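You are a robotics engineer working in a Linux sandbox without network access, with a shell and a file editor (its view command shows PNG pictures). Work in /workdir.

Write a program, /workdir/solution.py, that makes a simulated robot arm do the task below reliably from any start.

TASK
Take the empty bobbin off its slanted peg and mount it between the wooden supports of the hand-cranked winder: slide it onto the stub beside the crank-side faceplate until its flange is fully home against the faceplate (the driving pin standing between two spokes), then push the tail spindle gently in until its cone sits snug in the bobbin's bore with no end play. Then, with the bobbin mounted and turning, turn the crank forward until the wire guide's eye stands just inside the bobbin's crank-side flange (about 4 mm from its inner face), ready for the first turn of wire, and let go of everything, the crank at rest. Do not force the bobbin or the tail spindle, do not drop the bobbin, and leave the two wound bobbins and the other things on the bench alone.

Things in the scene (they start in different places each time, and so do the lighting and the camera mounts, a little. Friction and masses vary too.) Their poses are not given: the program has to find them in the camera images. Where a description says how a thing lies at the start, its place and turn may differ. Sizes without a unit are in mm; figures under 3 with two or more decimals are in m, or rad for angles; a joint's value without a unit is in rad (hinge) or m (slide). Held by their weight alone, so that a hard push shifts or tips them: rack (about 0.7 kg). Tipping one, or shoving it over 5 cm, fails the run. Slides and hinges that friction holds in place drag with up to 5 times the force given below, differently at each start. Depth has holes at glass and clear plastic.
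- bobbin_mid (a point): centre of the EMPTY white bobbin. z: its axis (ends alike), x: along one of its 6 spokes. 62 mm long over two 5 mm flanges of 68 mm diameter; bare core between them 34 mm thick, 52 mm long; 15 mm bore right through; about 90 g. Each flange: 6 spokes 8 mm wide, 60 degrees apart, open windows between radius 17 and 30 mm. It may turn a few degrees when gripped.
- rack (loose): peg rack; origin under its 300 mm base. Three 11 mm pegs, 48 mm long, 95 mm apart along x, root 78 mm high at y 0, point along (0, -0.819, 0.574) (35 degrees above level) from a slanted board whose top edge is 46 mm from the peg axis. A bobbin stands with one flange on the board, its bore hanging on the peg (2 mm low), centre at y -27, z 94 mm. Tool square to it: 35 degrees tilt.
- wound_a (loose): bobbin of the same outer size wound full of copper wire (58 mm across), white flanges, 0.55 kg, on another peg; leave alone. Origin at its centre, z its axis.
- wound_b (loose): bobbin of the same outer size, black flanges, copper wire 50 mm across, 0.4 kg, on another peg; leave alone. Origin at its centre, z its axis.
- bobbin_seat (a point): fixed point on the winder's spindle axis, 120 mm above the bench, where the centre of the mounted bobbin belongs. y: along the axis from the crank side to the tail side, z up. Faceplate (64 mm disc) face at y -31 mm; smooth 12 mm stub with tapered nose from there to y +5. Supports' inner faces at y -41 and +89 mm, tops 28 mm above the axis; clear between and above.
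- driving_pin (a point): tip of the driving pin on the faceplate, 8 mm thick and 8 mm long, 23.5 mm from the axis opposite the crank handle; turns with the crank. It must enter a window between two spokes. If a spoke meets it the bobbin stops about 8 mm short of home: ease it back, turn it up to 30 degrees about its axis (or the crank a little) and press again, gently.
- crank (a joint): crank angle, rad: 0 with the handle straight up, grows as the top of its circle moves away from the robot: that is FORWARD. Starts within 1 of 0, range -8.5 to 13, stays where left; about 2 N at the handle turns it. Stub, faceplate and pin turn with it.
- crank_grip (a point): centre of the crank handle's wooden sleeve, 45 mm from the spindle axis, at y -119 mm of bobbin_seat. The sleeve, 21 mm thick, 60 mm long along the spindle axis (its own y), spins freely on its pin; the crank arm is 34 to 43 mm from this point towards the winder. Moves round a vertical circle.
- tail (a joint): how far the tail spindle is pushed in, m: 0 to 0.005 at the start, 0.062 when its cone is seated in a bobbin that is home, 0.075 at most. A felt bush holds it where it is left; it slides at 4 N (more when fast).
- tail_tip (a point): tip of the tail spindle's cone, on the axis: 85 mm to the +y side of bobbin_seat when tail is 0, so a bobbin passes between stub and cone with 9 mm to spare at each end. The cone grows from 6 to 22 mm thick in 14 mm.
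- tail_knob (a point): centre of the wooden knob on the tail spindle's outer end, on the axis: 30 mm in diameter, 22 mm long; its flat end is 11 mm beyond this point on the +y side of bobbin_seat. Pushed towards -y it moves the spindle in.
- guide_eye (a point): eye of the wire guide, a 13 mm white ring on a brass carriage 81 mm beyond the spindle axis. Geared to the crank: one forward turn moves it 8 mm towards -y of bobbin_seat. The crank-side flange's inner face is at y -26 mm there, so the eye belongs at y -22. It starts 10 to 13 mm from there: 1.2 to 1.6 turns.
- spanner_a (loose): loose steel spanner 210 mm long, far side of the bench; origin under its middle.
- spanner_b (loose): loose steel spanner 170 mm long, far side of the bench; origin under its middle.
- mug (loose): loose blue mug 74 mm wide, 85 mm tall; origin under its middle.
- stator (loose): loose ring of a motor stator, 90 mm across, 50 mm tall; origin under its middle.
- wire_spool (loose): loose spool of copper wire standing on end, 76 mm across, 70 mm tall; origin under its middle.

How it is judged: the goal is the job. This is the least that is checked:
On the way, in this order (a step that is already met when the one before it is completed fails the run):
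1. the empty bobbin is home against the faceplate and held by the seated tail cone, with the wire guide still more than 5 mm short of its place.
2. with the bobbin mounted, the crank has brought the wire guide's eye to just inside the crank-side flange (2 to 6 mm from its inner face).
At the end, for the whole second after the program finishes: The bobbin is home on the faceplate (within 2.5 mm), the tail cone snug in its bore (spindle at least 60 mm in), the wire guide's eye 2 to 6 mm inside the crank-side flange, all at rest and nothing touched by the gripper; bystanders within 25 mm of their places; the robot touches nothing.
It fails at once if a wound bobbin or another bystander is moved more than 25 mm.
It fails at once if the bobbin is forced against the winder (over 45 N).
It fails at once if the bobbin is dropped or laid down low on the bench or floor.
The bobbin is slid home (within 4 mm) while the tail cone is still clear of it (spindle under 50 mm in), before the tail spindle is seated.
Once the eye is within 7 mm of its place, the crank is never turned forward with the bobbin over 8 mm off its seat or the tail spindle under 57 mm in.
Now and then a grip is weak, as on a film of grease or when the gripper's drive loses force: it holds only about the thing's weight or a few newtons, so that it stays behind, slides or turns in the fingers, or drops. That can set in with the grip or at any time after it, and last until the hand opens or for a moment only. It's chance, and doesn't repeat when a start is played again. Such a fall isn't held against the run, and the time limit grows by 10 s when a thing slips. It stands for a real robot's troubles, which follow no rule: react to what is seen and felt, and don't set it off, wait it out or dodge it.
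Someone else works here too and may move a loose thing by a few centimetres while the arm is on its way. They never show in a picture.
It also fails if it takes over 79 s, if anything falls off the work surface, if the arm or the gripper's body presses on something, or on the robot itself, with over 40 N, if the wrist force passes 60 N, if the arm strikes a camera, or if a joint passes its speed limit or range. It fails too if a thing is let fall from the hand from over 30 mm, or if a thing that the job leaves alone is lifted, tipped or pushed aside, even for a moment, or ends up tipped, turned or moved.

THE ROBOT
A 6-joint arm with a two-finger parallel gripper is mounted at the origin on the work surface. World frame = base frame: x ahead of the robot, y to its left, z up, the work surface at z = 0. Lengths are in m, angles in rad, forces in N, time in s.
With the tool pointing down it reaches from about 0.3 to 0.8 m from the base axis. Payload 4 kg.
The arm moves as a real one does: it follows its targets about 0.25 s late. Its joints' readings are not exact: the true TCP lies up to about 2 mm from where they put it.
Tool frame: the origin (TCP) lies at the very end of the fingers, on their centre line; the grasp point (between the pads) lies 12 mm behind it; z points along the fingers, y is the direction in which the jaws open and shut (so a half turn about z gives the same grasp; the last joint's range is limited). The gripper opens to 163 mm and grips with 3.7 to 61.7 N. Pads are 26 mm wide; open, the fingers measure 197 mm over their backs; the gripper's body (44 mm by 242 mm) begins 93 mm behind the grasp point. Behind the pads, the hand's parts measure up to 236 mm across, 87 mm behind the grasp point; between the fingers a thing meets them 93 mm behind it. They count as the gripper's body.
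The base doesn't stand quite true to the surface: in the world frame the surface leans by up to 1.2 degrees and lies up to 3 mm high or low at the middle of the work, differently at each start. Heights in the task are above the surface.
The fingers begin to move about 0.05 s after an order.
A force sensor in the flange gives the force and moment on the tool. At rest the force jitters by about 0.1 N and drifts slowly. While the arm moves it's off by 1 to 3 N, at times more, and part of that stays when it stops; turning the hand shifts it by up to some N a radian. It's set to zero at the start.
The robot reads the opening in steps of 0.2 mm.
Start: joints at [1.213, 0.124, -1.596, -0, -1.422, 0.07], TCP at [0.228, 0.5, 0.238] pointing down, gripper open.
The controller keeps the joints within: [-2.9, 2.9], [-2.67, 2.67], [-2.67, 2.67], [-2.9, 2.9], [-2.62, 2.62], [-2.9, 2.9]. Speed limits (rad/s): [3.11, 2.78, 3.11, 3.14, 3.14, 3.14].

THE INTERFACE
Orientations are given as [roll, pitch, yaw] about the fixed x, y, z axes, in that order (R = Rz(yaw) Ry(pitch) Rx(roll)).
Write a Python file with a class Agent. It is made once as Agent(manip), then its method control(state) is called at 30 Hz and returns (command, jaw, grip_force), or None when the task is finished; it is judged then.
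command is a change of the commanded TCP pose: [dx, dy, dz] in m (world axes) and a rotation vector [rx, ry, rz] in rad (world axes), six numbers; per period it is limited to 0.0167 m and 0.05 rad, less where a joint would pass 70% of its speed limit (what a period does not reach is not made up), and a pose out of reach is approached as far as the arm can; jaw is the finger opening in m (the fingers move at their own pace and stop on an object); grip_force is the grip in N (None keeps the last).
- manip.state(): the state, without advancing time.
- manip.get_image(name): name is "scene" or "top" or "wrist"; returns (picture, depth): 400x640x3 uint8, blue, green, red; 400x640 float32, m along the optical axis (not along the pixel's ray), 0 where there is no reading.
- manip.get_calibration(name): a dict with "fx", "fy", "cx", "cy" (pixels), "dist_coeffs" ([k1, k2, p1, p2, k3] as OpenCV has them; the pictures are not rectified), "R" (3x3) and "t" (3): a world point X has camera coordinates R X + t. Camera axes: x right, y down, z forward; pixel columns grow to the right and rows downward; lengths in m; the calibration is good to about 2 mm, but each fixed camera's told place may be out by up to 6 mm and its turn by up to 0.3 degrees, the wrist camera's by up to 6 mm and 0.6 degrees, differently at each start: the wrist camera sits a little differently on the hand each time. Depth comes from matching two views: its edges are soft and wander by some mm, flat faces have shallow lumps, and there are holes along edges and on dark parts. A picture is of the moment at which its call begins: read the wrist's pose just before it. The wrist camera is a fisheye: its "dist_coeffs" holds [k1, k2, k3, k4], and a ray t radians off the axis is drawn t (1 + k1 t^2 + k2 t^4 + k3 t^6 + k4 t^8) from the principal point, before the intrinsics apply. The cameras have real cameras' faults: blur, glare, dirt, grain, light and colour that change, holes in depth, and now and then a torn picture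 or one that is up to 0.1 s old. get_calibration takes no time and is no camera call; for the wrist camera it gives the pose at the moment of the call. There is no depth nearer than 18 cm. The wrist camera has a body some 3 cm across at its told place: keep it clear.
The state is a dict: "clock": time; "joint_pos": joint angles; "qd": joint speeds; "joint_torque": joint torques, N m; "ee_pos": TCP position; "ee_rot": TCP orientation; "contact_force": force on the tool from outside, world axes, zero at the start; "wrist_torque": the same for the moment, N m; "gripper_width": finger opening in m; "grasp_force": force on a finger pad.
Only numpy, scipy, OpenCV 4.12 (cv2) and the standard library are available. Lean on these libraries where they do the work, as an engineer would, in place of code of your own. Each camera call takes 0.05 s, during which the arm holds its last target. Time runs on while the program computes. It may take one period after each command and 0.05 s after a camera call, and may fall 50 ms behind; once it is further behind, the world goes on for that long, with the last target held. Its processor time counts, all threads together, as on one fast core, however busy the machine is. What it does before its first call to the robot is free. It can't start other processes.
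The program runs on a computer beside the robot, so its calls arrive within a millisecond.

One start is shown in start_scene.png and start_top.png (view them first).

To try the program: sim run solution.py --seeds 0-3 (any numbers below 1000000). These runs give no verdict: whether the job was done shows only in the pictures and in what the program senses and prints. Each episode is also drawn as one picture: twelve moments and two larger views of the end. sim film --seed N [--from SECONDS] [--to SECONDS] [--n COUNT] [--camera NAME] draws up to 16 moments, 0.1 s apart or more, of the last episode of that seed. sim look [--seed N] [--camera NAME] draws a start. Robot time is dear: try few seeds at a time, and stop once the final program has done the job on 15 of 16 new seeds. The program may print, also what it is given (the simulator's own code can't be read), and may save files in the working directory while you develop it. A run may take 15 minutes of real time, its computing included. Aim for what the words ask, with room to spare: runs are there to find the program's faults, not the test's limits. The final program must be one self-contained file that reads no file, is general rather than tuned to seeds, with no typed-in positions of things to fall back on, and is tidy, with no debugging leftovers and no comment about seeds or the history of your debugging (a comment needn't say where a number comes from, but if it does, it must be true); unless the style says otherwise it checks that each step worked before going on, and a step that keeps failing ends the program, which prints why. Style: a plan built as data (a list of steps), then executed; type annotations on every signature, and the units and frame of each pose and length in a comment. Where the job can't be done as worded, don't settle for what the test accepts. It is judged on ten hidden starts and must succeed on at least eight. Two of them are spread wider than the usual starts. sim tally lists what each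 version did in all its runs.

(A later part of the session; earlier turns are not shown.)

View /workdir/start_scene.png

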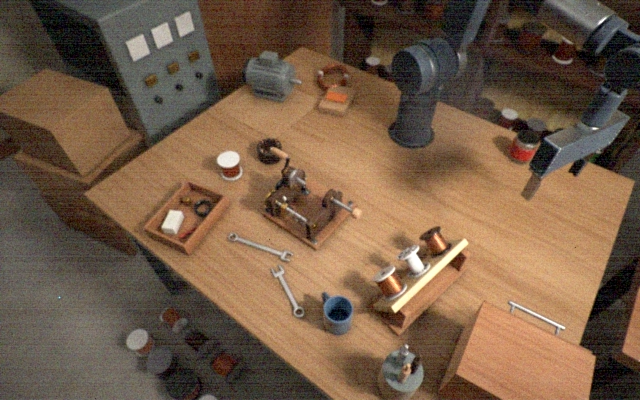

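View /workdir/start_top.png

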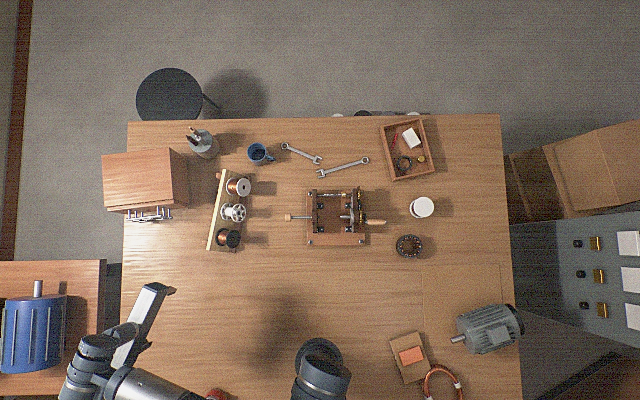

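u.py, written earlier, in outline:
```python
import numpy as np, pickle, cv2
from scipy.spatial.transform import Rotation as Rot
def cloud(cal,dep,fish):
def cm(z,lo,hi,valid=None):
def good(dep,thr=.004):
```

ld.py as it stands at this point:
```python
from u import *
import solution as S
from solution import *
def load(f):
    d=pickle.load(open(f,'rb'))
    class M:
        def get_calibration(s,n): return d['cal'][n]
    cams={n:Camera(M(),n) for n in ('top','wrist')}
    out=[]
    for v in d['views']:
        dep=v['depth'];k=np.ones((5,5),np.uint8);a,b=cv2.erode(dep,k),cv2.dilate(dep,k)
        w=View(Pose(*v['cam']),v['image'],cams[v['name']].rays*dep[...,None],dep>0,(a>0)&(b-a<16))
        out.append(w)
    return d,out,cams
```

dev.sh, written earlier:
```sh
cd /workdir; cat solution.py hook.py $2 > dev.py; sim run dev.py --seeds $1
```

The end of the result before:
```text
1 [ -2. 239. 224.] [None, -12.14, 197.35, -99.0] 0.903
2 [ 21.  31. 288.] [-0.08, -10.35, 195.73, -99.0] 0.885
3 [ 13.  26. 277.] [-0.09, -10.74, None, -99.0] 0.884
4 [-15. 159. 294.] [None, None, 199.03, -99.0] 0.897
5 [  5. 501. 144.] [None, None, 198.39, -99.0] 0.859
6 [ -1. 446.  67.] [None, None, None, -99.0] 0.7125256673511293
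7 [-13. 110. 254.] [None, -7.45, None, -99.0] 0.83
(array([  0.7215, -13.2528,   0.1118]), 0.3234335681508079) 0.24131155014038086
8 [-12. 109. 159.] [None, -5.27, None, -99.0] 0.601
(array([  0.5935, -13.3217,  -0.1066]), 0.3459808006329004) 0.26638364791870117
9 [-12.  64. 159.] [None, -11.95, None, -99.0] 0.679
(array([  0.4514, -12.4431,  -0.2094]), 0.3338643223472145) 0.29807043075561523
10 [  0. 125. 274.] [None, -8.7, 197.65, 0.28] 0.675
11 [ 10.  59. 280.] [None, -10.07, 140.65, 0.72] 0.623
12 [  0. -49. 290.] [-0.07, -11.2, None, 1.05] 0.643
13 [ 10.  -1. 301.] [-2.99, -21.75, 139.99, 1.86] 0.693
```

```bash
cd /workdir; time bash dev.sh 3-6
```

```text
seed 3: ran (34.75 s, 0.17 s of it while the program computed)
  peaks (forces smoothed over 0.04 s; joint_speed as a share of its limit): {'wrist_N': 18.01, 'joint_speed': 0.47}
  printed:
    survey [ 520.29 -157.71  119.1 ] 25.20583724975586 [407.43 397.49  -2.01] 14.800874710083008
      0.2 s  done: survey the bench
    winder [ 515.64 -152.05  110.95] [ 0.48 -1.32  0.99] [ 0.78 -1.63  8.3 ] 0.849
    crank 0.4464725271631444
      8.1 s  done: measure the winder
    rack [406.59 393.47  -7.3 ] [ 0.38 -0.96  2.55] 0.9333333333333333
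    {-95.0: (0.5207865287602848, 0.8749975699819695), 0.0: (0.32094045220422457, 0.007241382702734432), 95.0: (-0.07602753518448128, 0.010444585899424284)}
     10.5 s  done: find the empty bobbin
    grasp -1.329385442886592 0 40.915184729425164
    rack [406.97 386.79  -6.81] [ 0.23 -1.36  2.5 ] 0.7483333333333333
    grasp -1.8199772264961624 0 18.396448204002233
     14.9 s  done: grip the bobbin
     16.7 s  done: lift the bobbin out
    held [  0.17 -12.3    0.86] 0.3140145159476376 [0.21 0.   2.78] 0.9183799870091732
     20.4 s  done: carry the bobbin to the winder
    held [  0.09 -12.77   0.41] 0.24028955254295467 [0.12 0.   2.32] 0.4744031121163382
    push 9.33295151048767 42.44691113873748 6.084945102132506 0.0 True
    held [  0.04 -12.28   0.32] 0.26733408352632726 [0.08 0.   2.81] 0.38187164204873336
    stopped at [-1.63 31.6  -1.58]
     22.1 s  failed to slide the bobbin home: the bobbin stopped 32 mm short, at the stub
    held [  0.34 -12.68   1.03] 0.23754860662987234 [0.38 0.   2.4 ] 1.0869391076750121
     23.3 s  done: carry the bobbin to the winder
    held [ -0.33 -11.95   0.14] 0.23606869367572 [-0.29  0.    3.13] 0.1992948035868504
    push 6.774973893947016 43.744316838428404 10.92815806379985 0.0 True
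    held [  0.04 -12.24   0.87] 0.2552720687255592 [0.08 0.   2.85] 0.9270305123372684
    stopped at [ 0.47 36.8   4.88]
     24.7 s  failed to slide the bobbin home: the bobbin stopped 37 mm short, at the stub
    held [  0.03 -12.27   0.62] 0.25745409609718795 [0.07 0.   2.82] 0.683303657815023
     25.9 s  done: carry the bobbin to the winder
    held [  0.49 -16.83  -1.14] 0.23896092224860643 [ 0.53  0.   -1.74] -1.0777023432752555
    push 6.004450704901427 43.025332294494156 6.487252252125674 0.0 True
    held [  0.21 -12.45   0.33] 0.25888045946538357 [0.25 0.   2.64] 0.3878728754261037
    stopped at [-1.33 36.65 -4.85]
     27.4 s  failed to slide the bobbin home: the bobbin stopped 37 mm short, at the stub
    held [ -0.32 -11.91   0.18] 0.24245963629954992 [-0.28  0.    3.18] 0.2385110692322907
     28.8 s  done: carry the bobbin to the winder
    held [  0.88 -34.17 -28.33] 0.28749095898408006 [  0.92   0.   -19.08] -28.268608771642317
    The bobbin has slipped by 19 mm and -28 degrees.
    push -2.2676188686053176 45.799316481747894 6.745779920480368 0.0 True
    held [ -0.53 -25.37 -29.14] 0.24885942417872925 [-1.42  0.    8.8 ] -0.8124381906703093
    The bobbin has slipped by 9 mm and -1 degrees.
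    stopped at [ 0.55 45.39 -5.13]
     30.2 s  failed to slide the bobbin home: the bobbin stopped 45 mm short, at the stub
    held [ -0.05 -26.91 -28.38] 0.24679176435734876 [ 0.48  0.   -1.54] 0.764383100363004
     31.6 s  done: carry the bobbin to the winder
    held [ -0.99 -25.96 -28.77] 0.2666029326176422 [-0.46  0.   -0.59] 0.36748628439662295
    push 11.460740024443727 43.08125876315759 6.347113171347695 0.0 True
    held [  0.38 -27.88 -25.22] 0.2828120024588018 [ 0.91  0.   -2.51] 3.91971497683763
    The bobbin has slipped by 3 mm and 4 degrees.
    stopped at [-3.94 30.57  3.81]
     33.5 s  failed to slide the bobbin home: the bobbin stopped 31 mm short, at the stub
    Giving up: could not slide the bobbin home: the bobbin stopped 31 mm short, at the stub
    q range [-0.36 -0.19 -1.96 -0.44 -1.74 -1.93] [ 1.21  0.67 -1.31  0.44 -1.15  0.07]
    /workdir/data/r_516_-152.pkl
seed 4: stopped at 35.44 s: the force at the wrist passed 60 N (35.44 s, 0.19 s of it while the program computed)
  peaks (forces smoothed over 0.04 s; joint_speed as a share of its limit): {'wrist_N': 60.39, 'joint_speed': 0.56}
  printed:
    survey [519.16 -56.94 115.45] 25.77463722229004 [477.44 392.48  -6.13] 13.893095970153809
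      0.2 s  done: survey the bench
    winder [522.09 -57.31 122.97] [-0.25  0.57 -6.74] [ 0.32  1.62 -2.28] 0.924
    crank -0.056052672444341645
      7.9 s  done: measure the winder
    rack [477.24 381.97   2.1 ] [-0.28  0.61 -8.4 ] 0.94
    {-95.0: (-0.47643699904396003, 0.01686529195019725), 0.0: (-0.09221796054020819, 0.013769564133767039), 95.0: (0.5163988102911417, 0.8619877737937673)}
     10.1 s  done: find the empty bobbin
    grasp 0.33459260825482173 0 -2.7951673429980275
    grasp 0.33459260825482173 6 11.994160320046905
    rack [476.46 379.3    2.3 ] [-0.32  0.58 -8.51] 0.7325
    grasp 0.29400421907300933 0 3.544679919099071
     14.4 s  done: grip the bobbin
     16.2 s  done: lift the bobbin out
    held [  0.41 -30.16 -26.78] 0.43751123101862877 [  0.45   0.   -14.91] -26.75220387790984
    The bobbin has slipped by 15 mm and -27 degrees.
     19.6 s  failed to carry the bobbin to the winder: the hand met something with over 10 N
    held [  0.6  -20.68  19.84] 0.31955772642624264 [0.19 0.   9.48] 46.620184184577106
    The bobbin has slipped by 9 mm and 47 degrees.
     22.6 s  done: carry the bobbin to the winder
    held [ -8.15 -24.04   7.84] 0.16163855370388708 [-8.75  0.   -3.36] -11.998679380445193
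    push 5.593875524799537 43.07598337320101 8.354594067631421 0.0 True
    held [-12.68 -13.38  10.18] 0.19030165674707486 [-13.28   0.     7.3 ] -9.658158384699057
    stopped at [ 0.3  37.32 -1.98]
     24.0 s  failed to slide the bobbin home: the bobbin stopped 37 mm short, at the stub
    held [-10.11 -15.95  12.5 ] 0.18063030956361714 [-10.7    0.     4.72] -7.341860533255742
     25.2 s  done: carry the bobbin to the winder
    held [ -6.59 -23.84 -22.15] 0.21714081334585042 [-7.19  0.   -3.17] -41.988200875014435
    The bobbin has slipped by 8 mm and -42 degrees.
     26.0 s  failed to slide the bobbin home: the hand met something with over 10 N
    held [  0.37 -15.64  22.31] 0.32946693191832477 [6.96 0.   8.2 ] 44.456393549395955
    The bobbin has slipped by 11 mm and 44 degrees.
     28.2 s  done: carry the bobbin to the winder
    held [ -8.7  -16.71  11.07] 0.22305172873883333 [-9.06  0.   -1.07] -11.24082162601199
    The bobbin has slipped by 9 mm and -11 degrees.
    push 40.26859168208844 40.62164600765578 6.084243149877318 0.0 True
    held [  0.29 -16.19  22.53] 0.36512012402278293 [8.98 0.   0.52] 11.462729174697767
    The bobbin has slipped by 9 mm and 11 degrees.
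    stopped at [-0.19  6.18  1.52]
    A spoke has met the driving pin 6 mm short of home; turning the bobbin.
    push 0.5814290567508631 11.59113012903626 6.936321607684251 0.0 True
    held [  0.52 -16.75  26.32] 0.34070284172332566 [ 0.23  0.   -0.56] 3.794110604033676
    The bobbin has slipped by 1 mm and 4 degrees.
    stopped at [-0.92 11.48  2.27]
    A spoke has met the driving pin 11 mm short of home; turning the bobbin.
seed 5: ran (33.04 s, 0.17 s of it while the program computed)
  peaks (forces smoothed over 0.04 s; joint_speed as a share of its limit): {'wrist_N': 21.88, 'joint_speed': 0.63}
  printed:
    survey [442.55 -59.36 115.04] 26.260683059692383 [502.5  247.47  -0.23] 12.131412506103516
      0.2 s  done: survey the bench
    winder [444.78 -59.07 113.47] [ 1.11 -0.05 -3.58] [-0.2   2.42  5.46] 0.868
    crank 0.3994815673919678
      7.7 s  done: measure the winder
    rack [503.36 242.46  -0.2 ] [  0.85   0.55 -34.16] 0.9416666666666667
    {-95.0: (0.2214593440910406, 0.06369409706490699), 0.0: (0.07737299058794656, 0.010553539385936719), 95.0: (-0.519866697936853, 0.8340539114052228)}
      9.6 s  done: find the empty bobbin
    grasp 0.8731256632813523 0 65.60108209626561
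    rack [499.31 236.64  -0.59] [  0.72   0.54 -34.16] 0.745
    grasp 0.8728767885322142 0 19.0495994600672
     14.1 s  done: grip the bobbin
     15.8 s  done: lift the bobbin out
    held [ -2.94 -15.76 -28.95] 0.3578163378836163 [-2.83  0.   -1.28] -28.8343533320638
    The bobbin has slipped by 3 mm and -29 degrees.
     19.6 s  done: carry the bobbin to the winder
    held [  1.53 -24.54 -27.71] 0.2891195125766304 [ 4.47  0.   -8.78] 1.236457404087752
    The bobbin has slipped by 10 mm and 1 degrees.
     20.0 s  failed to slide the bobbin home: the hand met something with over 10 N
    held [-0.68 -9.98 11.47] 0.24745970872488232 [-2.21  0.   14.56] 39.18305258215032
    The bobbin has slipped by 15 mm and 39 degrees.
     22.4 s  done: carry the bobbin to the winder
    held [ -6.08 -18.99   0.69] 0.17824403664162783 [-5.4   0.   -9.01] -10.782011728578118
    push 9.242308561260076 43.4596850674554 7.560578111408703 0.0 True
    held [-0.55 -9.99 12.99] 0.24543678891235776 [ 0.13  0.   -0.01] 1.5197596996848148
    stopped at [ 1.38 34.16  1.2 ]
     23.9 s  failed to slide the bobbin home: the bobbin stopped 34 mm short, at the stub
    held [ -0.37 -11.37  12.47] 0.2348225699420312 [ 0.31  0.   -1.39] 1.0002596902162917
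     25.0 s  done: carry the bobbin to the winder
    held [  1.39 -25.28   7.56] 0.20686919742398954 [  2.07   0.   -15.3 ] -3.9153958940712217
    The bobbin has slipped by 15 mm and -4 degrees.
    push 6.355604232257963 46.70485858987259 8.403501506502241 -0.15318982057711783 True
    held [-0.52 -9.26 12.29] 0.24799638706327884 [-1.9   0.   16.02] 4.727707404138214
    The bobbin has slipped by 16 mm and 5 degrees.
    stopped at [ -6.44  35.51 -14.1 ]
     26.5 s  failed to slide the bobbin home: the bobbin stopped 36 mm short, at the stub
    held [  1.44 -24.09   8.23] 0.21780243165498323 [  1.96   0.   -14.83] -4.052782488561474
    The bobbin has slipped by 15 mm and -4 degrees.
     27.7 s  done: carry the bobbin to the winder
    held [  1.61 -25.01   7.96] 0.20880162883255846 [ 0.16  0.   -0.93] -0.27004448890989735
    push 4.161555956385777 43.43084434011686 12.060856725573748 0.0 True
    held [ -0.34 -10.62  11.95] 0.24597346807240333 [-1.79  0.   13.47] 3.7203277050748613
    The bobbin has slipped by 14 mm and 4 degrees.
    stopped at [ -4.41  35.56 -14.42]
     28.9 s  failed to slide the bobbin home: the bobbin stopped 36 mm short, at the stub
    held [  1.69 -25.41   7.95] 0.21363334040137422 [  2.03   0.   -14.79] -4.007497810868614
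    The bobbin has slipped by 15 mm and -4 degrees.
     30.0 s  done: carry the bobbin to the winder
    held [-0.69 -8.72 13.33] 0.23164689486436513 [-2.38  0.   16.7 ] 5.3819794926752405
    The bobbin has slipped by 17 mm and 5 degrees.
    push 6.196882212005907 39.545578277667765 8.550208009634856 0.0 True
    held [ -0.49 -11.2   12.85] 0.24164970293152777 [ 0.2   0.   -2.49] -0.47611472774951547
    stopped at [ 3.7  33.71  0.44]
     31.7 s  failed to slide the bobbin home: the bobbin stopped 34 mm short, at the stub
    Giving up: could not slide the bobbin home: the bobbin stopped 34 mm short, at the stub
    q range [-0.27 -0.55 -2.23 -0.36 -1.93 -1.78] [ 1.21  0.91 -0.84  0.44 -1.19  0.09]
    /workdir/data/r_445_-59.pkl
seed 6: ran (59.83 s, 0.15 s of it while the program computed)
  peaks (forces smoothed over 0.04 s; joint_speed as a share of its limit): {'wrist_N': 20.43, 'joint_speed': 0.48}
  printed:
    survey [539.02 -82.28 128.73] 24.224531173706055 [477.45 387.49   8.64] 15.717811584472656
      0.2 s  done: survey the bench
    winder [537.95 -80.5  120.75] [ 0.32  0.75 -2.27] [-1.29 -2.31  8.72] 0.912
    crank 0.799775618336926
      8.0 s  done: measure the winder
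    rack [483.64 383.65   3.57] [0.2  0.92 2.96] 0.9433333333333334
    {-95.0: (-0.17861554280324463, 0.015480305556066625), 0.0: (0.33413808812096507, 0.0069211760619269005), 95.0: (0.5108888784436743, 0.8272772704283181)}
     10.2 s  done: find the empty bobbin
    grasp 0.39629466816431813 0 -10.77647120572979
    grasp 0.39629466816431813 6 -2.473935190356313
    grasp 0.39629466816431813 12 11.445195050920272
    rack [484.2  380.66   3.43] [0.26 0.83 2.94] 0.7241666666666666
    grasp 0.27906896186758606 0 -7.6784568262983734
    grasp 0.27906896186758606 6 2.8716556497508954
     14.3 s  done: grip the bobbin
     16.1 s  done: lift the bobbin out
    held [  0.66 -13.64  -5.75] 0.2922185297387849 [0.71 0.   1.42] 0.2980939915909613
     19.4 s  done: carry the bobbin to the winder
    held [  0.35 -13.15  -6.  ] 0.2504799376805471 [0.4  0.   1.91] 0.04800458482922435
    push 47.00541269963777 42.81751995075967 2.6203198565077916 0.0 False
    held [  6.37 -13.32  -5.88] 0.3454133525783165 [6.42 0.   1.74] 0.17164097487439323
    The bobbin has slipped by 7 mm and 0 degrees.
    stopped at [-0.2   1.61 -2.29]
     23.8 s  done: slide the bobbin home
    bobbin [ 0.    3.21 -2.22]
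    knob 197.1311877353557
     26.1 s  done: let go of the bobbin
    push 60.73492159552524 59.631187735355695 19.30497487407466 12.948366333552835 True
    knob 137.52882660825242
     35.2 s  done: seat the tail spindle
    crank 0.7980727647694154 eye -10.911735274747887 -9.895597471067344
     46.3 s  done: crank the guide to its place
    final [ 0.    2.98 -0.43] 137.01505426946153 -20.97595289170152
     48.6 s  failed to confirm the set-up: the eye is at y = -21.0 mm
     48.6 s  done: seat the tail spindle
    crank -3.130134010621078 eye -21.42527338044248 -25.41068378308571
     53.9 s  done: crank the guide to its place
    final [ 0.    2.81 -0.52] 136.44065406977649 -20.80754863216453
     56.2 s  failed to confirm the set-up: the eye is at y = -20.8 mm
     56.2 s  done: seat the tail spindle
    crank -2.7232099865990502 eye -22.282340547450595 -25.749639191006217
     57.3 s  done: crank the guide to its place
    final [ 0.    2.65 -0.53] 136.97666560628335 -21.348499970566632
     58.5 s  done: confirm the set-up
    q range [-0.31 -0.14 -1.99 -0.4  -1.74 -1.85] [ 1.21  0.92 -0.82  0.44 -0.91  0.07]
    /workdir/data/r_538_-81.pkl
seed 3 drawn, picture: /workdir/pics/film_7_3.png
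seed 4 drawn, picture: /workdir/pics/film_7_4.png
seed 5 drawn, picture: /workdir/pics/film_7_5.png
seed 6 drawn, picture: /workdir/pics/film_7_6.png
4 run

real	6m39.481s
user	0m0.097s
sys	0m0.043s
```

```bash
cd /workdir; python3 - <<'E'
from u import *
rows=[]
for f in ('516_-152','522_-57','445_-59','538_-81'):
    try:d=pickle.load(open(f'data/r_{f}.pkl','rb'))
    except Exception as e: print(e);continue
    V=[v for v in d['views'] if abs(v['width']-34)<3]
    ims=[]
    for v in V[:12]:
        im=v['image'][120:,160:480].copy();cv2.putText(im,'%.1f'%v['t'],(5,20),0,.7,(0,255,255),2);ims.append(im)
    while len(ims)%6: ims.append(ims[0]*0)
    rows+=[np.hstack(ims[i:i+6]) for i in range(0,len(ims),6)]
cv2.imwrite('m.png',np.vstack(rows))
E
sim film --seed 4 --from 13.5 --to 35.4 --n 16 --camera wrist
```

View /workdir/m.png

```text
[Errno 2] No such file or directory: 'data/r_522_-57.pkl'
picture: /workdir/pics/part_0_4.png
```

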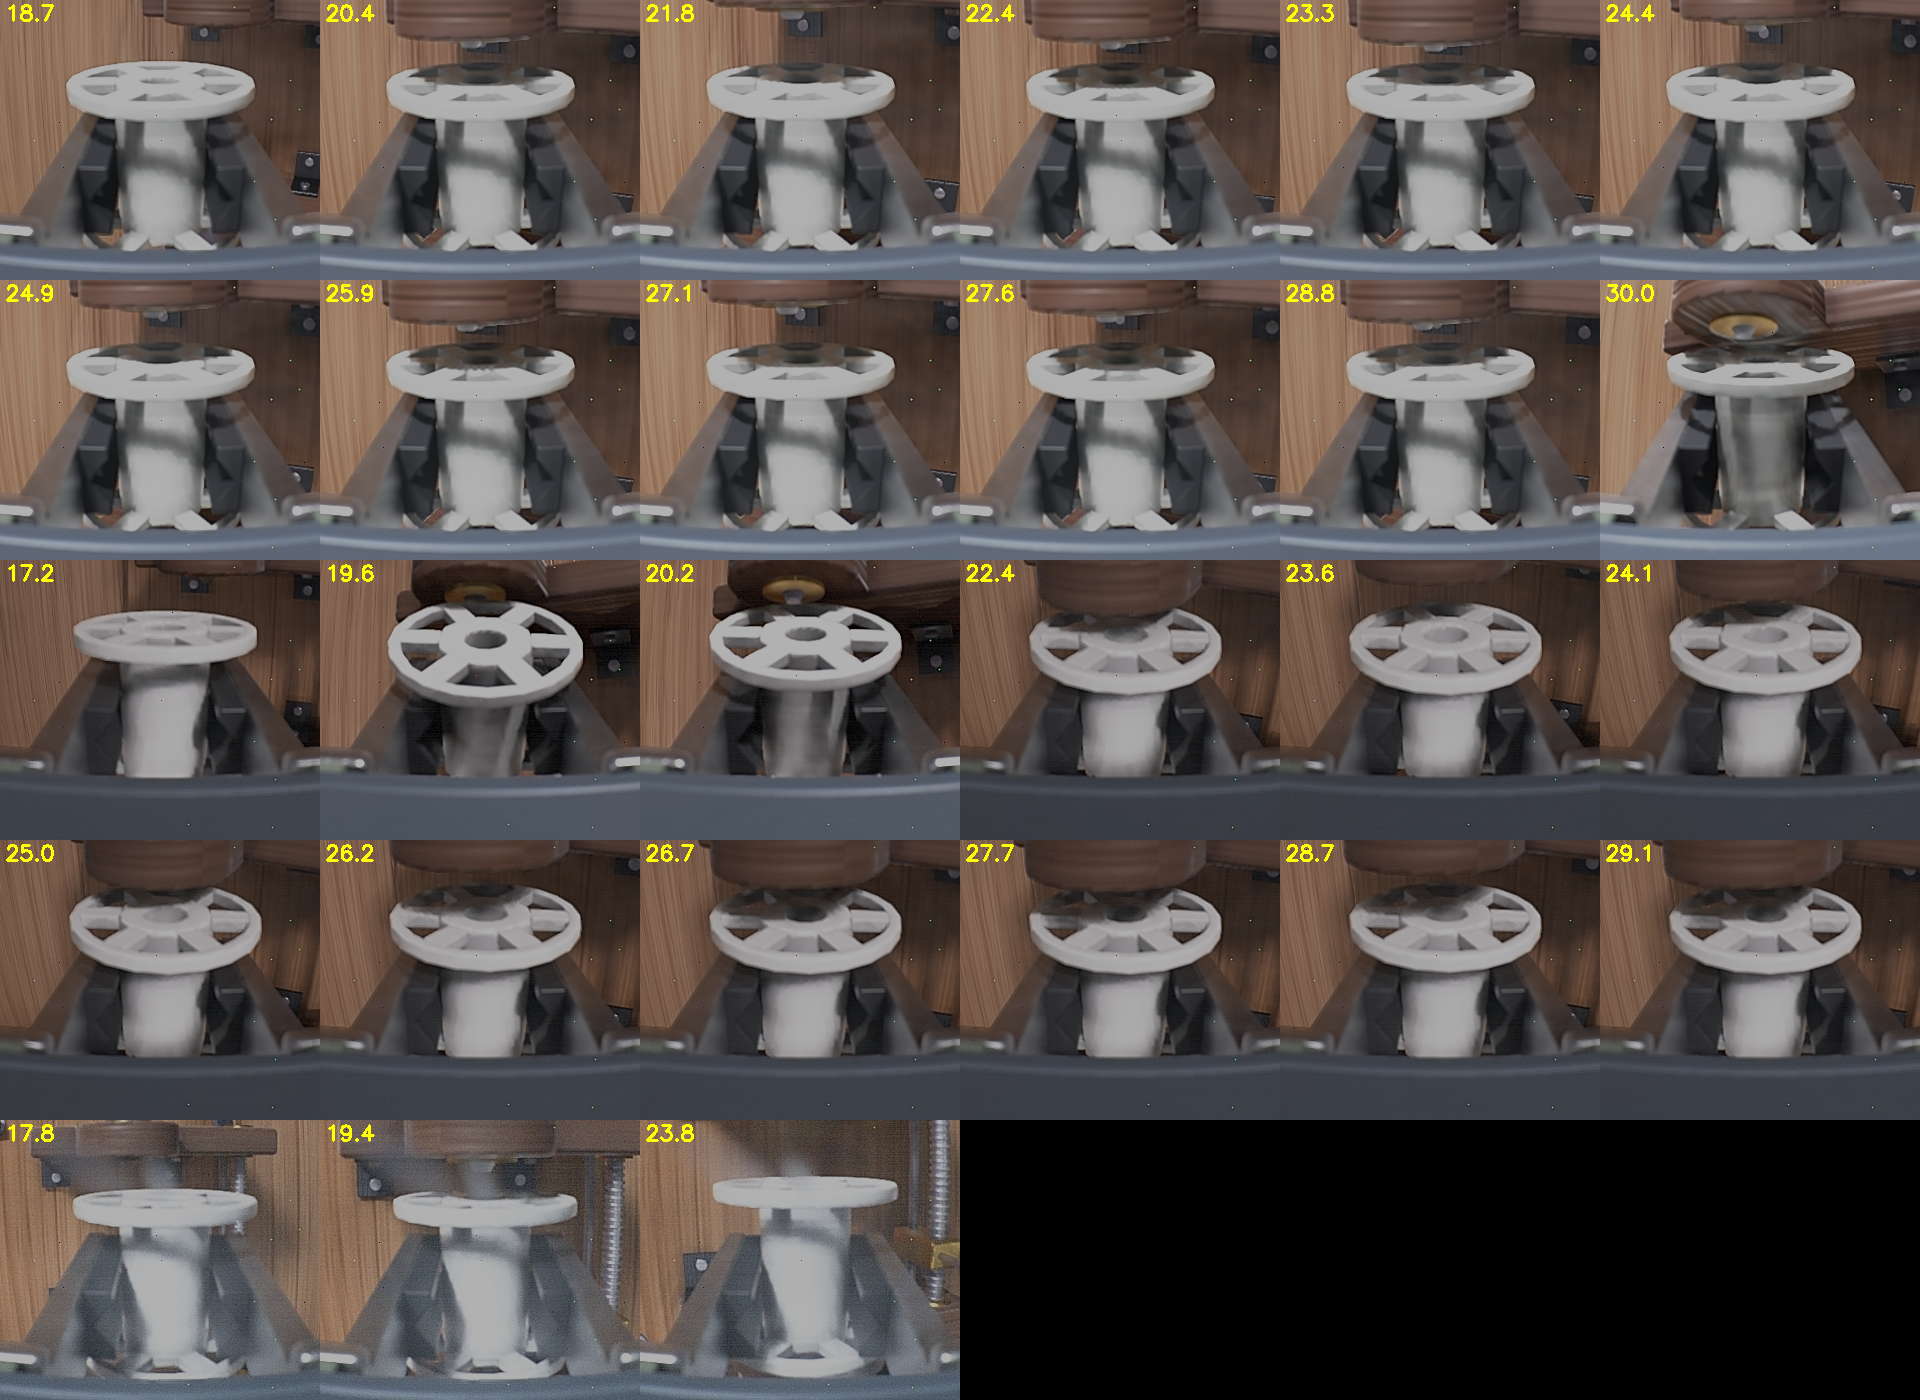

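```bash
cd /workdir; cat > t6.py <<'E'
from ld import *
import sys
np.set_printoptions(precision=2)
for f in ('624_-103','516_-152','445_-59','538_-81'):
    d,V,cams=load(f'data/r_{f}.pkl');W=Pose(*d['winder']);K=Pose(*d['views'][-1]['rack'])
    for use_rack in (0,1):
      views=V[1:4]+(V[4:6] if use_rack else [])
      S_=[]
      for k,v in enumerate(views):
        p=v.points[v.smooth][::3];w=v.camera.to_parent(p)
        S_.append(p[sample_winder(W.to_local(w),1500) if k<3 else sample_rack(K.to_local(w),1500)].astype(float))
      for mode in ('none','scale','quad','off','scale+off','focal','all'):
        def res(x,sep=False):
            o=[]
            for k,(v,p) in enumerate(zip(views,S_)):
                z=p[:,2:]
                p=p*(1+(x[18]/1000 if mode in('scale','scale+off','all') else 0)+(x[19]/1000*z/300 if mode=='quad' else 0)+(x[20]/z if 'off' in mode else 0))
                if mode in('focal','all'): p=p*[1+x[21]/1000,1+x[21]/1000,1]
                w=(v.camera@nudge(x[6:12])).to_parent(p)
                o.append(winder_shape((W@nudge(x[:6])).to_local(w)) if k<3 else rack_shape((K@nudge(x[12:18])).to_local(w)))
            return o if sep else np.concatenate(o+[.02*x])
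        r=least_squares(res,np.zeros(22),loss='cauchy',f_scale=2,max_nfev=15);r=least_squares(res,r.x,loss='cauchy',f_scale=1,max_nfev=15);x=r.x
        print(f,use_rack,mode.ljust(9),'W',W.p+W.R@x[:3],'M',x[6:12],x[18:],round(r.cost),np.array([np.median(abs(o)) for o in res(x,1)]))
E
OMP_NUM_THREADS=1 python3 t6.py; python3 - <<'E'
from u import *
rows=[]
for f in ('516_-152','445_-59','538_-81'):
    d=pickle.load(open(f'data/r_{f}.pkl','rb'))
    V=[v for v in d['views'] if abs(v['width']-34)<3][:3]
    rows.append(np.hstack([x[120:,160:480] for v in V for x in (v['image'],cm(v['depth'],170,230,v['depth']>0))]))
cv2.imwrite('m.png',np.vstack(rows))
E
```

View /workdir/m.png

```text
624_-103 0 none      W [ 623.49 -103.3   119.19] M [ 4.3  -2.65  2.71  4.44 -2.77 10.27] [0. 0. 0. 0.] 1175 [0.51 0.57 0.55]
624_-103 0 scale     W [ 623.33 -103.17  119.58] M [ 4.07 -2.57  1.36  4.21 -2.55  9.67] [3.04 0.   0.   0.  ] 1149 [0.49 0.56 0.52]
624_-103 0 quad      W [ 623.43 -103.19  119.49] M [ 4.22 -2.71  1.75  3.95 -2.85 10.01] [0.   1.91 0.   0.  ] 1145 [0.49 0.56 0.52]
624_-103 0 off       W [ 623.38 -103.23  119.37] M [ 4.12 -2.52  1.98  4.62 -2.47 10.2 ] [0.   0.   0.53 0.  ] 1172 [0.49 0.57 0.54]
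624_-103 0 scale+off W [ 623.47 -103.22  119.44] M [ 4.32 -2.76  2.05  3.85 -3.07 10.1 ] [ 4.48  0.   -1.    0.  ] 1143 [0.49 0.56 0.52]
624_-103 0 focal     W [ 623.39 -103.23  119.37] M [ 4.12 -2.53  2.52  4.62 -2.45 10.12] [0.   0.   0.   1.91] 1171 [0.49 0.57 0.54]
624_-103 0 all       W [ 623.44 -103.21  119.47] M [ 4.3  -2.76  0.97  3.8  -3.09 10.11] [ 4.64  0.    0.   -3.55] 1143 [0.49 0.56 0.52]
624_-103 1 none      W [ 623.14 -102.83  120.54] M [ 3.44 -2.74  1.34  3.53 -1.52  6.76] [0. 0. 0. 0.] 2834 [0.51 0.58 0.56 0.62 0.68]
624_-103 1 scale     W [ 623.13 -102.78  120.44] M [ 3.39 -2.67  0.58  3.9  -1.48  6.8 ] [2.7 0.  0.  0. ] 2801 [0.49 0.56 0.55 0.63 0.68]
624_-103 1 quad      W [ 623.2  -102.77  120.4 ] M [ 3.48 -2.79  0.92  3.74 -1.69  6.89] [0.   1.58 0.   0.  ] 2804 [0.49 0.55 0.54 0.64 0.69]
624_-103 1 off       W [ 623.03 -102.85  120.56] M [ 3.31 -2.55  0.52  3.83 -1.25  6.64] [0.   0.   0.81 0.  ] 2817 [0.5  0.56 0.56 0.61 0.67]
624_-103 1 scale+off W [ 623.13 -102.78  120.44] M [ 3.39 -2.67  0.57  3.9  -1.48  6.8 ] [2.67 0.   0.01 0.  ] 2801 [0.49 0.56 0.55 0.63 0.68]
624_-103 1 focal     W [ 623.03 -102.84  120.6 ] M [ 3.29 -2.55  1.29  3.84 -1.22  6.64] [0.   0.   0.   2.95] 2817 [0.5  0.57 0.56 0.62 0.67]
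624_-103 1 all       W [ 623.14 -102.78  120.43] M [ 3.4  -2.69  0.54  3.89 -1.51  6.81] [ 2.83  0.    0.   -0.27] 2801 [0.49 0.56 0.54 0.63 0.68]
516_-152 0 none      W [ 514.35 -150.89  114.62] M [-0.19 -0.61  4.7   4.88  0.43  6.68] [0. 0. 0. 0.] 1207 [0.49 0.53 0.55]
516_-152 0 scale     W [ 514.33 -150.82  114.7 ] M [-0.26 -0.57  4.18  4.88  0.6   6.72] [1.41 0.   0.   0.  ] 1202 [0.5  0.52 0.55]
516_-152 0 quad      W [ 514.33 -150.83  114.73] M [-0.24 -0.63  4.29  4.68  0.52  6.7 ] [0.   0.93 0.   0.  ] 1200 [0.5  0.52 0.55]
516_-152 0 off       W [ 514.35 -150.88  114.61] M [-0.2  -0.6   4.63  4.93  0.47  6.68] [0.   0.   0.08 0.  ] 1207 [0.49 0.53 0.55]
516_-152 0 scale+off W [ 514.34 -150.84  114.77] M [-0.19 -0.71  4.61  4.45  0.31  6.71] [ 2.43  0.   -0.8   0.  ] 1199 [0.49 0.52 0.56]
516_-152 0 focal     W [ 514.36 -150.88  114.61] M [-0.2  -0.59  4.71  4.95  0.49  6.68] [0.   0.   0.   0.44] 1207 [0.49 0.53 0.55]
516_-152 0 all       W [ 514.32 -150.84  114.78] M [-0.21 -0.69  3.79  4.43  0.37  6.54] [ 2.43  0.    0.   -2.58] 1199 [0.49 0.52 0.56]
516_-152 1 none      W [ 513.67 -150.24  116.54] M [-0.85 -0.23  2.79  4.21  0.7   2.93] [0. 0. 0. 0.] 2955 [0.49 0.55 0.58 0.61 0.74]
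516_-152 1 scale     W [ 513.68 -150.22  116.51] M [-0.83 -0.23  2.55  4.28  0.63  2.99] [0.86 0.   0.   0.  ] 2952 [0.5  0.54 0.58 0.62 0.74]
516_-152 1 quad      W [ 513.69 -150.22  116.5 ] M [-0.8  -0.27  2.67  4.21  0.56  2.91] [0.   0.48 0.   0.  ] 2952 [0.5  0.54 0.57 0.62 0.75]
516_-152 1 off       W [ 513.66 -150.22  116.55] M [-0.88 -0.18  2.51  4.31  0.81  3.04] [-0.    0.    0.26  0.  ] 2954 [0.49 0.54 0.58 0.62 0.74]
516_-152 1 scale+off W [ 513.68 -150.22  116.51] M [-0.82 -0.23  2.56  4.28  0.62  2.99] [ 0.88  0.   -0.02  0.  ] 2952 [0.5  0.54 0.58 0.62 0.74]
516_-152 1 focal     W [ 513.65 -150.22  116.57] M [-0.88 -0.17  2.76  4.32  0.78  3.01] [0.  0.  0.  0.9] 2954 [0.5  0.54 0.58 0.62 0.74]
516_-152 1 all       W [ 513.69 -150.22  116.5 ] M [-0.81 -0.24  2.53  4.27  0.6   2.97] [ 0.94  0.    0.   -0.18] 2952 [0.5  0.54 0.58 0.62 0.74]
445_-59 0 none      W [444.43 -58.76 114.22] M [-0.29  2.49  4.68  1.32 -2.67  0.52] [0. 0. 0. 0.] 1377 [0.53 0.51 0.67]
445_-59 0 scale     W [444.42 -58.74 114.28] M [-0.34  2.59  3.99  1.36 -2.6   0.57] [2.05 0.   0.   0.  ] 1365 [0.51 0.5  0.66]
445_-59 0 quad      W [444.42 -58.74 114.3 ] M [-0.31  2.5   4.16  1.12 -2.69  0.58] [0.   1.36 0.   0.  ] 1362 [0.52 0.5  0.66]
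445_-59 0 off       W [444.43 -58.76 114.22] M [-0.32  2.56  4.41  1.43 -2.59  0.49] [0.   0.   0.27 0.  ] 1376 [0.53 0.52 0.66]
445_-59 0 scale+off W [444.43 -58.74 114.32] M [-0.25  2.42  4.51  0.94 -2.85  0.61] [ 3.34  0.   -0.95  0.  ] 1360 [0.52 0.5  0.66]
445_-59 0 focal     W [444.43 -58.76 114.22] M [-0.31  2.57  4.68  1.46 -2.59  0.49] [0.   0.   0.   1.04] 1376 [0.53 0.52 0.67]
445_-59 0 all       W [444.42 -58.73 114.33] M [-0.28  2.43  3.54  0.95 -2.81  0.65] [ 3.4   0.    0.   -3.18] 1360 [0.52 0.5  0.66]
445_-59 1 none      W [442.89 -57.05 119.47] M [-2.09  3.75 -0.47 -0.5  -2.03 -0.67] [0. 0. 0. 0.] 3088 [0.51 0.51 0.67 0.61 0.66]
445_-59 1 scale     W [442.93 -57.04 119.4 ] M [-2.19  3.8  -1.07 -0.33 -1.75 -0.53] [2.18 0.   0.   0.  ] 3070 [0.52 0.5  0.65 0.61 0.67]
445_-59 1 quad      W [442.95 -57.02 119.36] M [-2.21  3.7  -0.81 -0.43 -1.67 -0.21] [0.   1.38 0.   0.  ] 3067 [0.52 0.5  0.66 0.61 0.67]
445_-59 1 off       W [442.86 -57.04 119.54] M [-2.13  3.89 -1.   -0.35 -1.98 -0.99] [0.   0.   0.47 0.  ] 3084 [0.52 0.51 0.67 0.61 0.66]
445_-59 1 scale+off W [442.95 -57.02 119.36] M [-2.21  3.71 -0.81 -0.37 -1.67 -0.28] [ 2.72 -0.   -0.39  0.  ] 3069 [0.52 0.5  0.66 0.61 0.67]
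445_-59 1 focal     W [442.85 -57.03 119.57] M [-2.14  3.9  -0.56 -0.36 -1.97 -0.96] [0.   0.   0.   1.57] 3084 [0.52 0.51 0.67 0.61 0.66]
445_-59 1 all       W [442.97 -57.03 119.31] M [-2.2   3.67 -1.23 -0.4  -1.66 -0.2 ] [ 3.   0.   0.  -1.9] 3067 [0.52 0.5  0.66 0.61 0.67]
538_-81 0 none      W [537.53 -79.63 123.01] M [-2.05 -1.79  6.53  3.88 -0.5   8.36] [0. 0. 0. 0.] 1258 [0.56 0.58 0.59]
538_-81 0 scale     W [537.48 -79.58 123.06] M [-2.22 -1.58  4.85  4.06 -0.04  7.83] [5.37 0.   0.   0.  ] 1180 [0.51 0.53 0.58]
538_-81 0 quad      W [537.49 -79.59 123.15] M [-2.11 -1.79  5.42  3.45 -0.39  7.96] [0.   3.01 0.   0.  ] 1183 [0.51 0.52 0.59]
538_-81 0 off       W [537.47 -79.59 122.92] M [-2.32 -1.38  4.71  4.75  0.27  7.79] [0.   0.   1.92 0.  ] 1224 [0.52 0.57 0.58]
538_-81 0 scale+off W [537.48 -79.58 123.07] M [-2.21 -1.61  4.93  3.97 -0.1   7.86] [ 5.57  0.   -0.16  0.  ] 1180 [0.51 0.52 0.58]
538_-81 0 focal     W [537.47 -79.6  122.97] M [-2.28 -1.37  6.58  4.81  0.16  7.89] [0.   0.   0.   6.37] 1224 [0.52 0.56 0.58]
538_-81 0 all       W [537.47 -79.58 123.08] M [-2.21 -1.64  4.69  3.88 -0.12  7.85] [ 5.78  0.    0.   -1.1 ] 1180 [0.51 0.51 0.58]
538_-81 1 none      W [537.19 -79.16 124.19] M [-2.7  -1.62  5.35  3.34  0.45  7.29] [0. 0. 0. 0.] 3009 [0.55 0.57 0.6  0.61 0.77]
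538_-81 1 scale     W [537.28 -79.2  123.75] M [-2.9  -1.53  4.36  4.05  1.3   7.58] [4.69 0.   0.   0.  ] 2930 [0.51 0.53 0.59 0.59 0.76]
538_-81 1 quad      W [537.37 -79.25 123.6 ] M [-2.77 -1.76  5.12  3.74  1.08  8.11] [0.   2.52 0.   0.  ] 2940 [0.51 0.53 0.59 0.59 0.79]
538_-81 1 off       W [537.06 -79.08 124.38] M [-2.89 -1.11  3.27  4.09  0.71  6.59] [0.   0.   1.92 0.  ] 2960 [0.52 0.56 0.59 0.59 0.74]
538_-81 1 scale+off W [537.23 -79.17 123.88] M [-2.93 -1.4   3.87  4.13  1.25  7.37] [3.93 0.   0.59 0.  ] 2928 [0.51 0.53 0.58 0.59 0.76]
538_-81 1 focal     W [537.04 -79.06 124.48] M [-2.92 -1.09  5.08  4.11  0.74  6.68] [0.   0.   0.   6.64] 2960 [0.52 0.56 0.6  0.59 0.75]
538_-81 1 all       W [537.22 -79.16 123.9 ] M [-2.94 -1.4   4.41  4.13  1.27  7.41] [4.02 0.   0.   1.68] 2929 [0.51 0.53 0.58 0.59 0.76]
```

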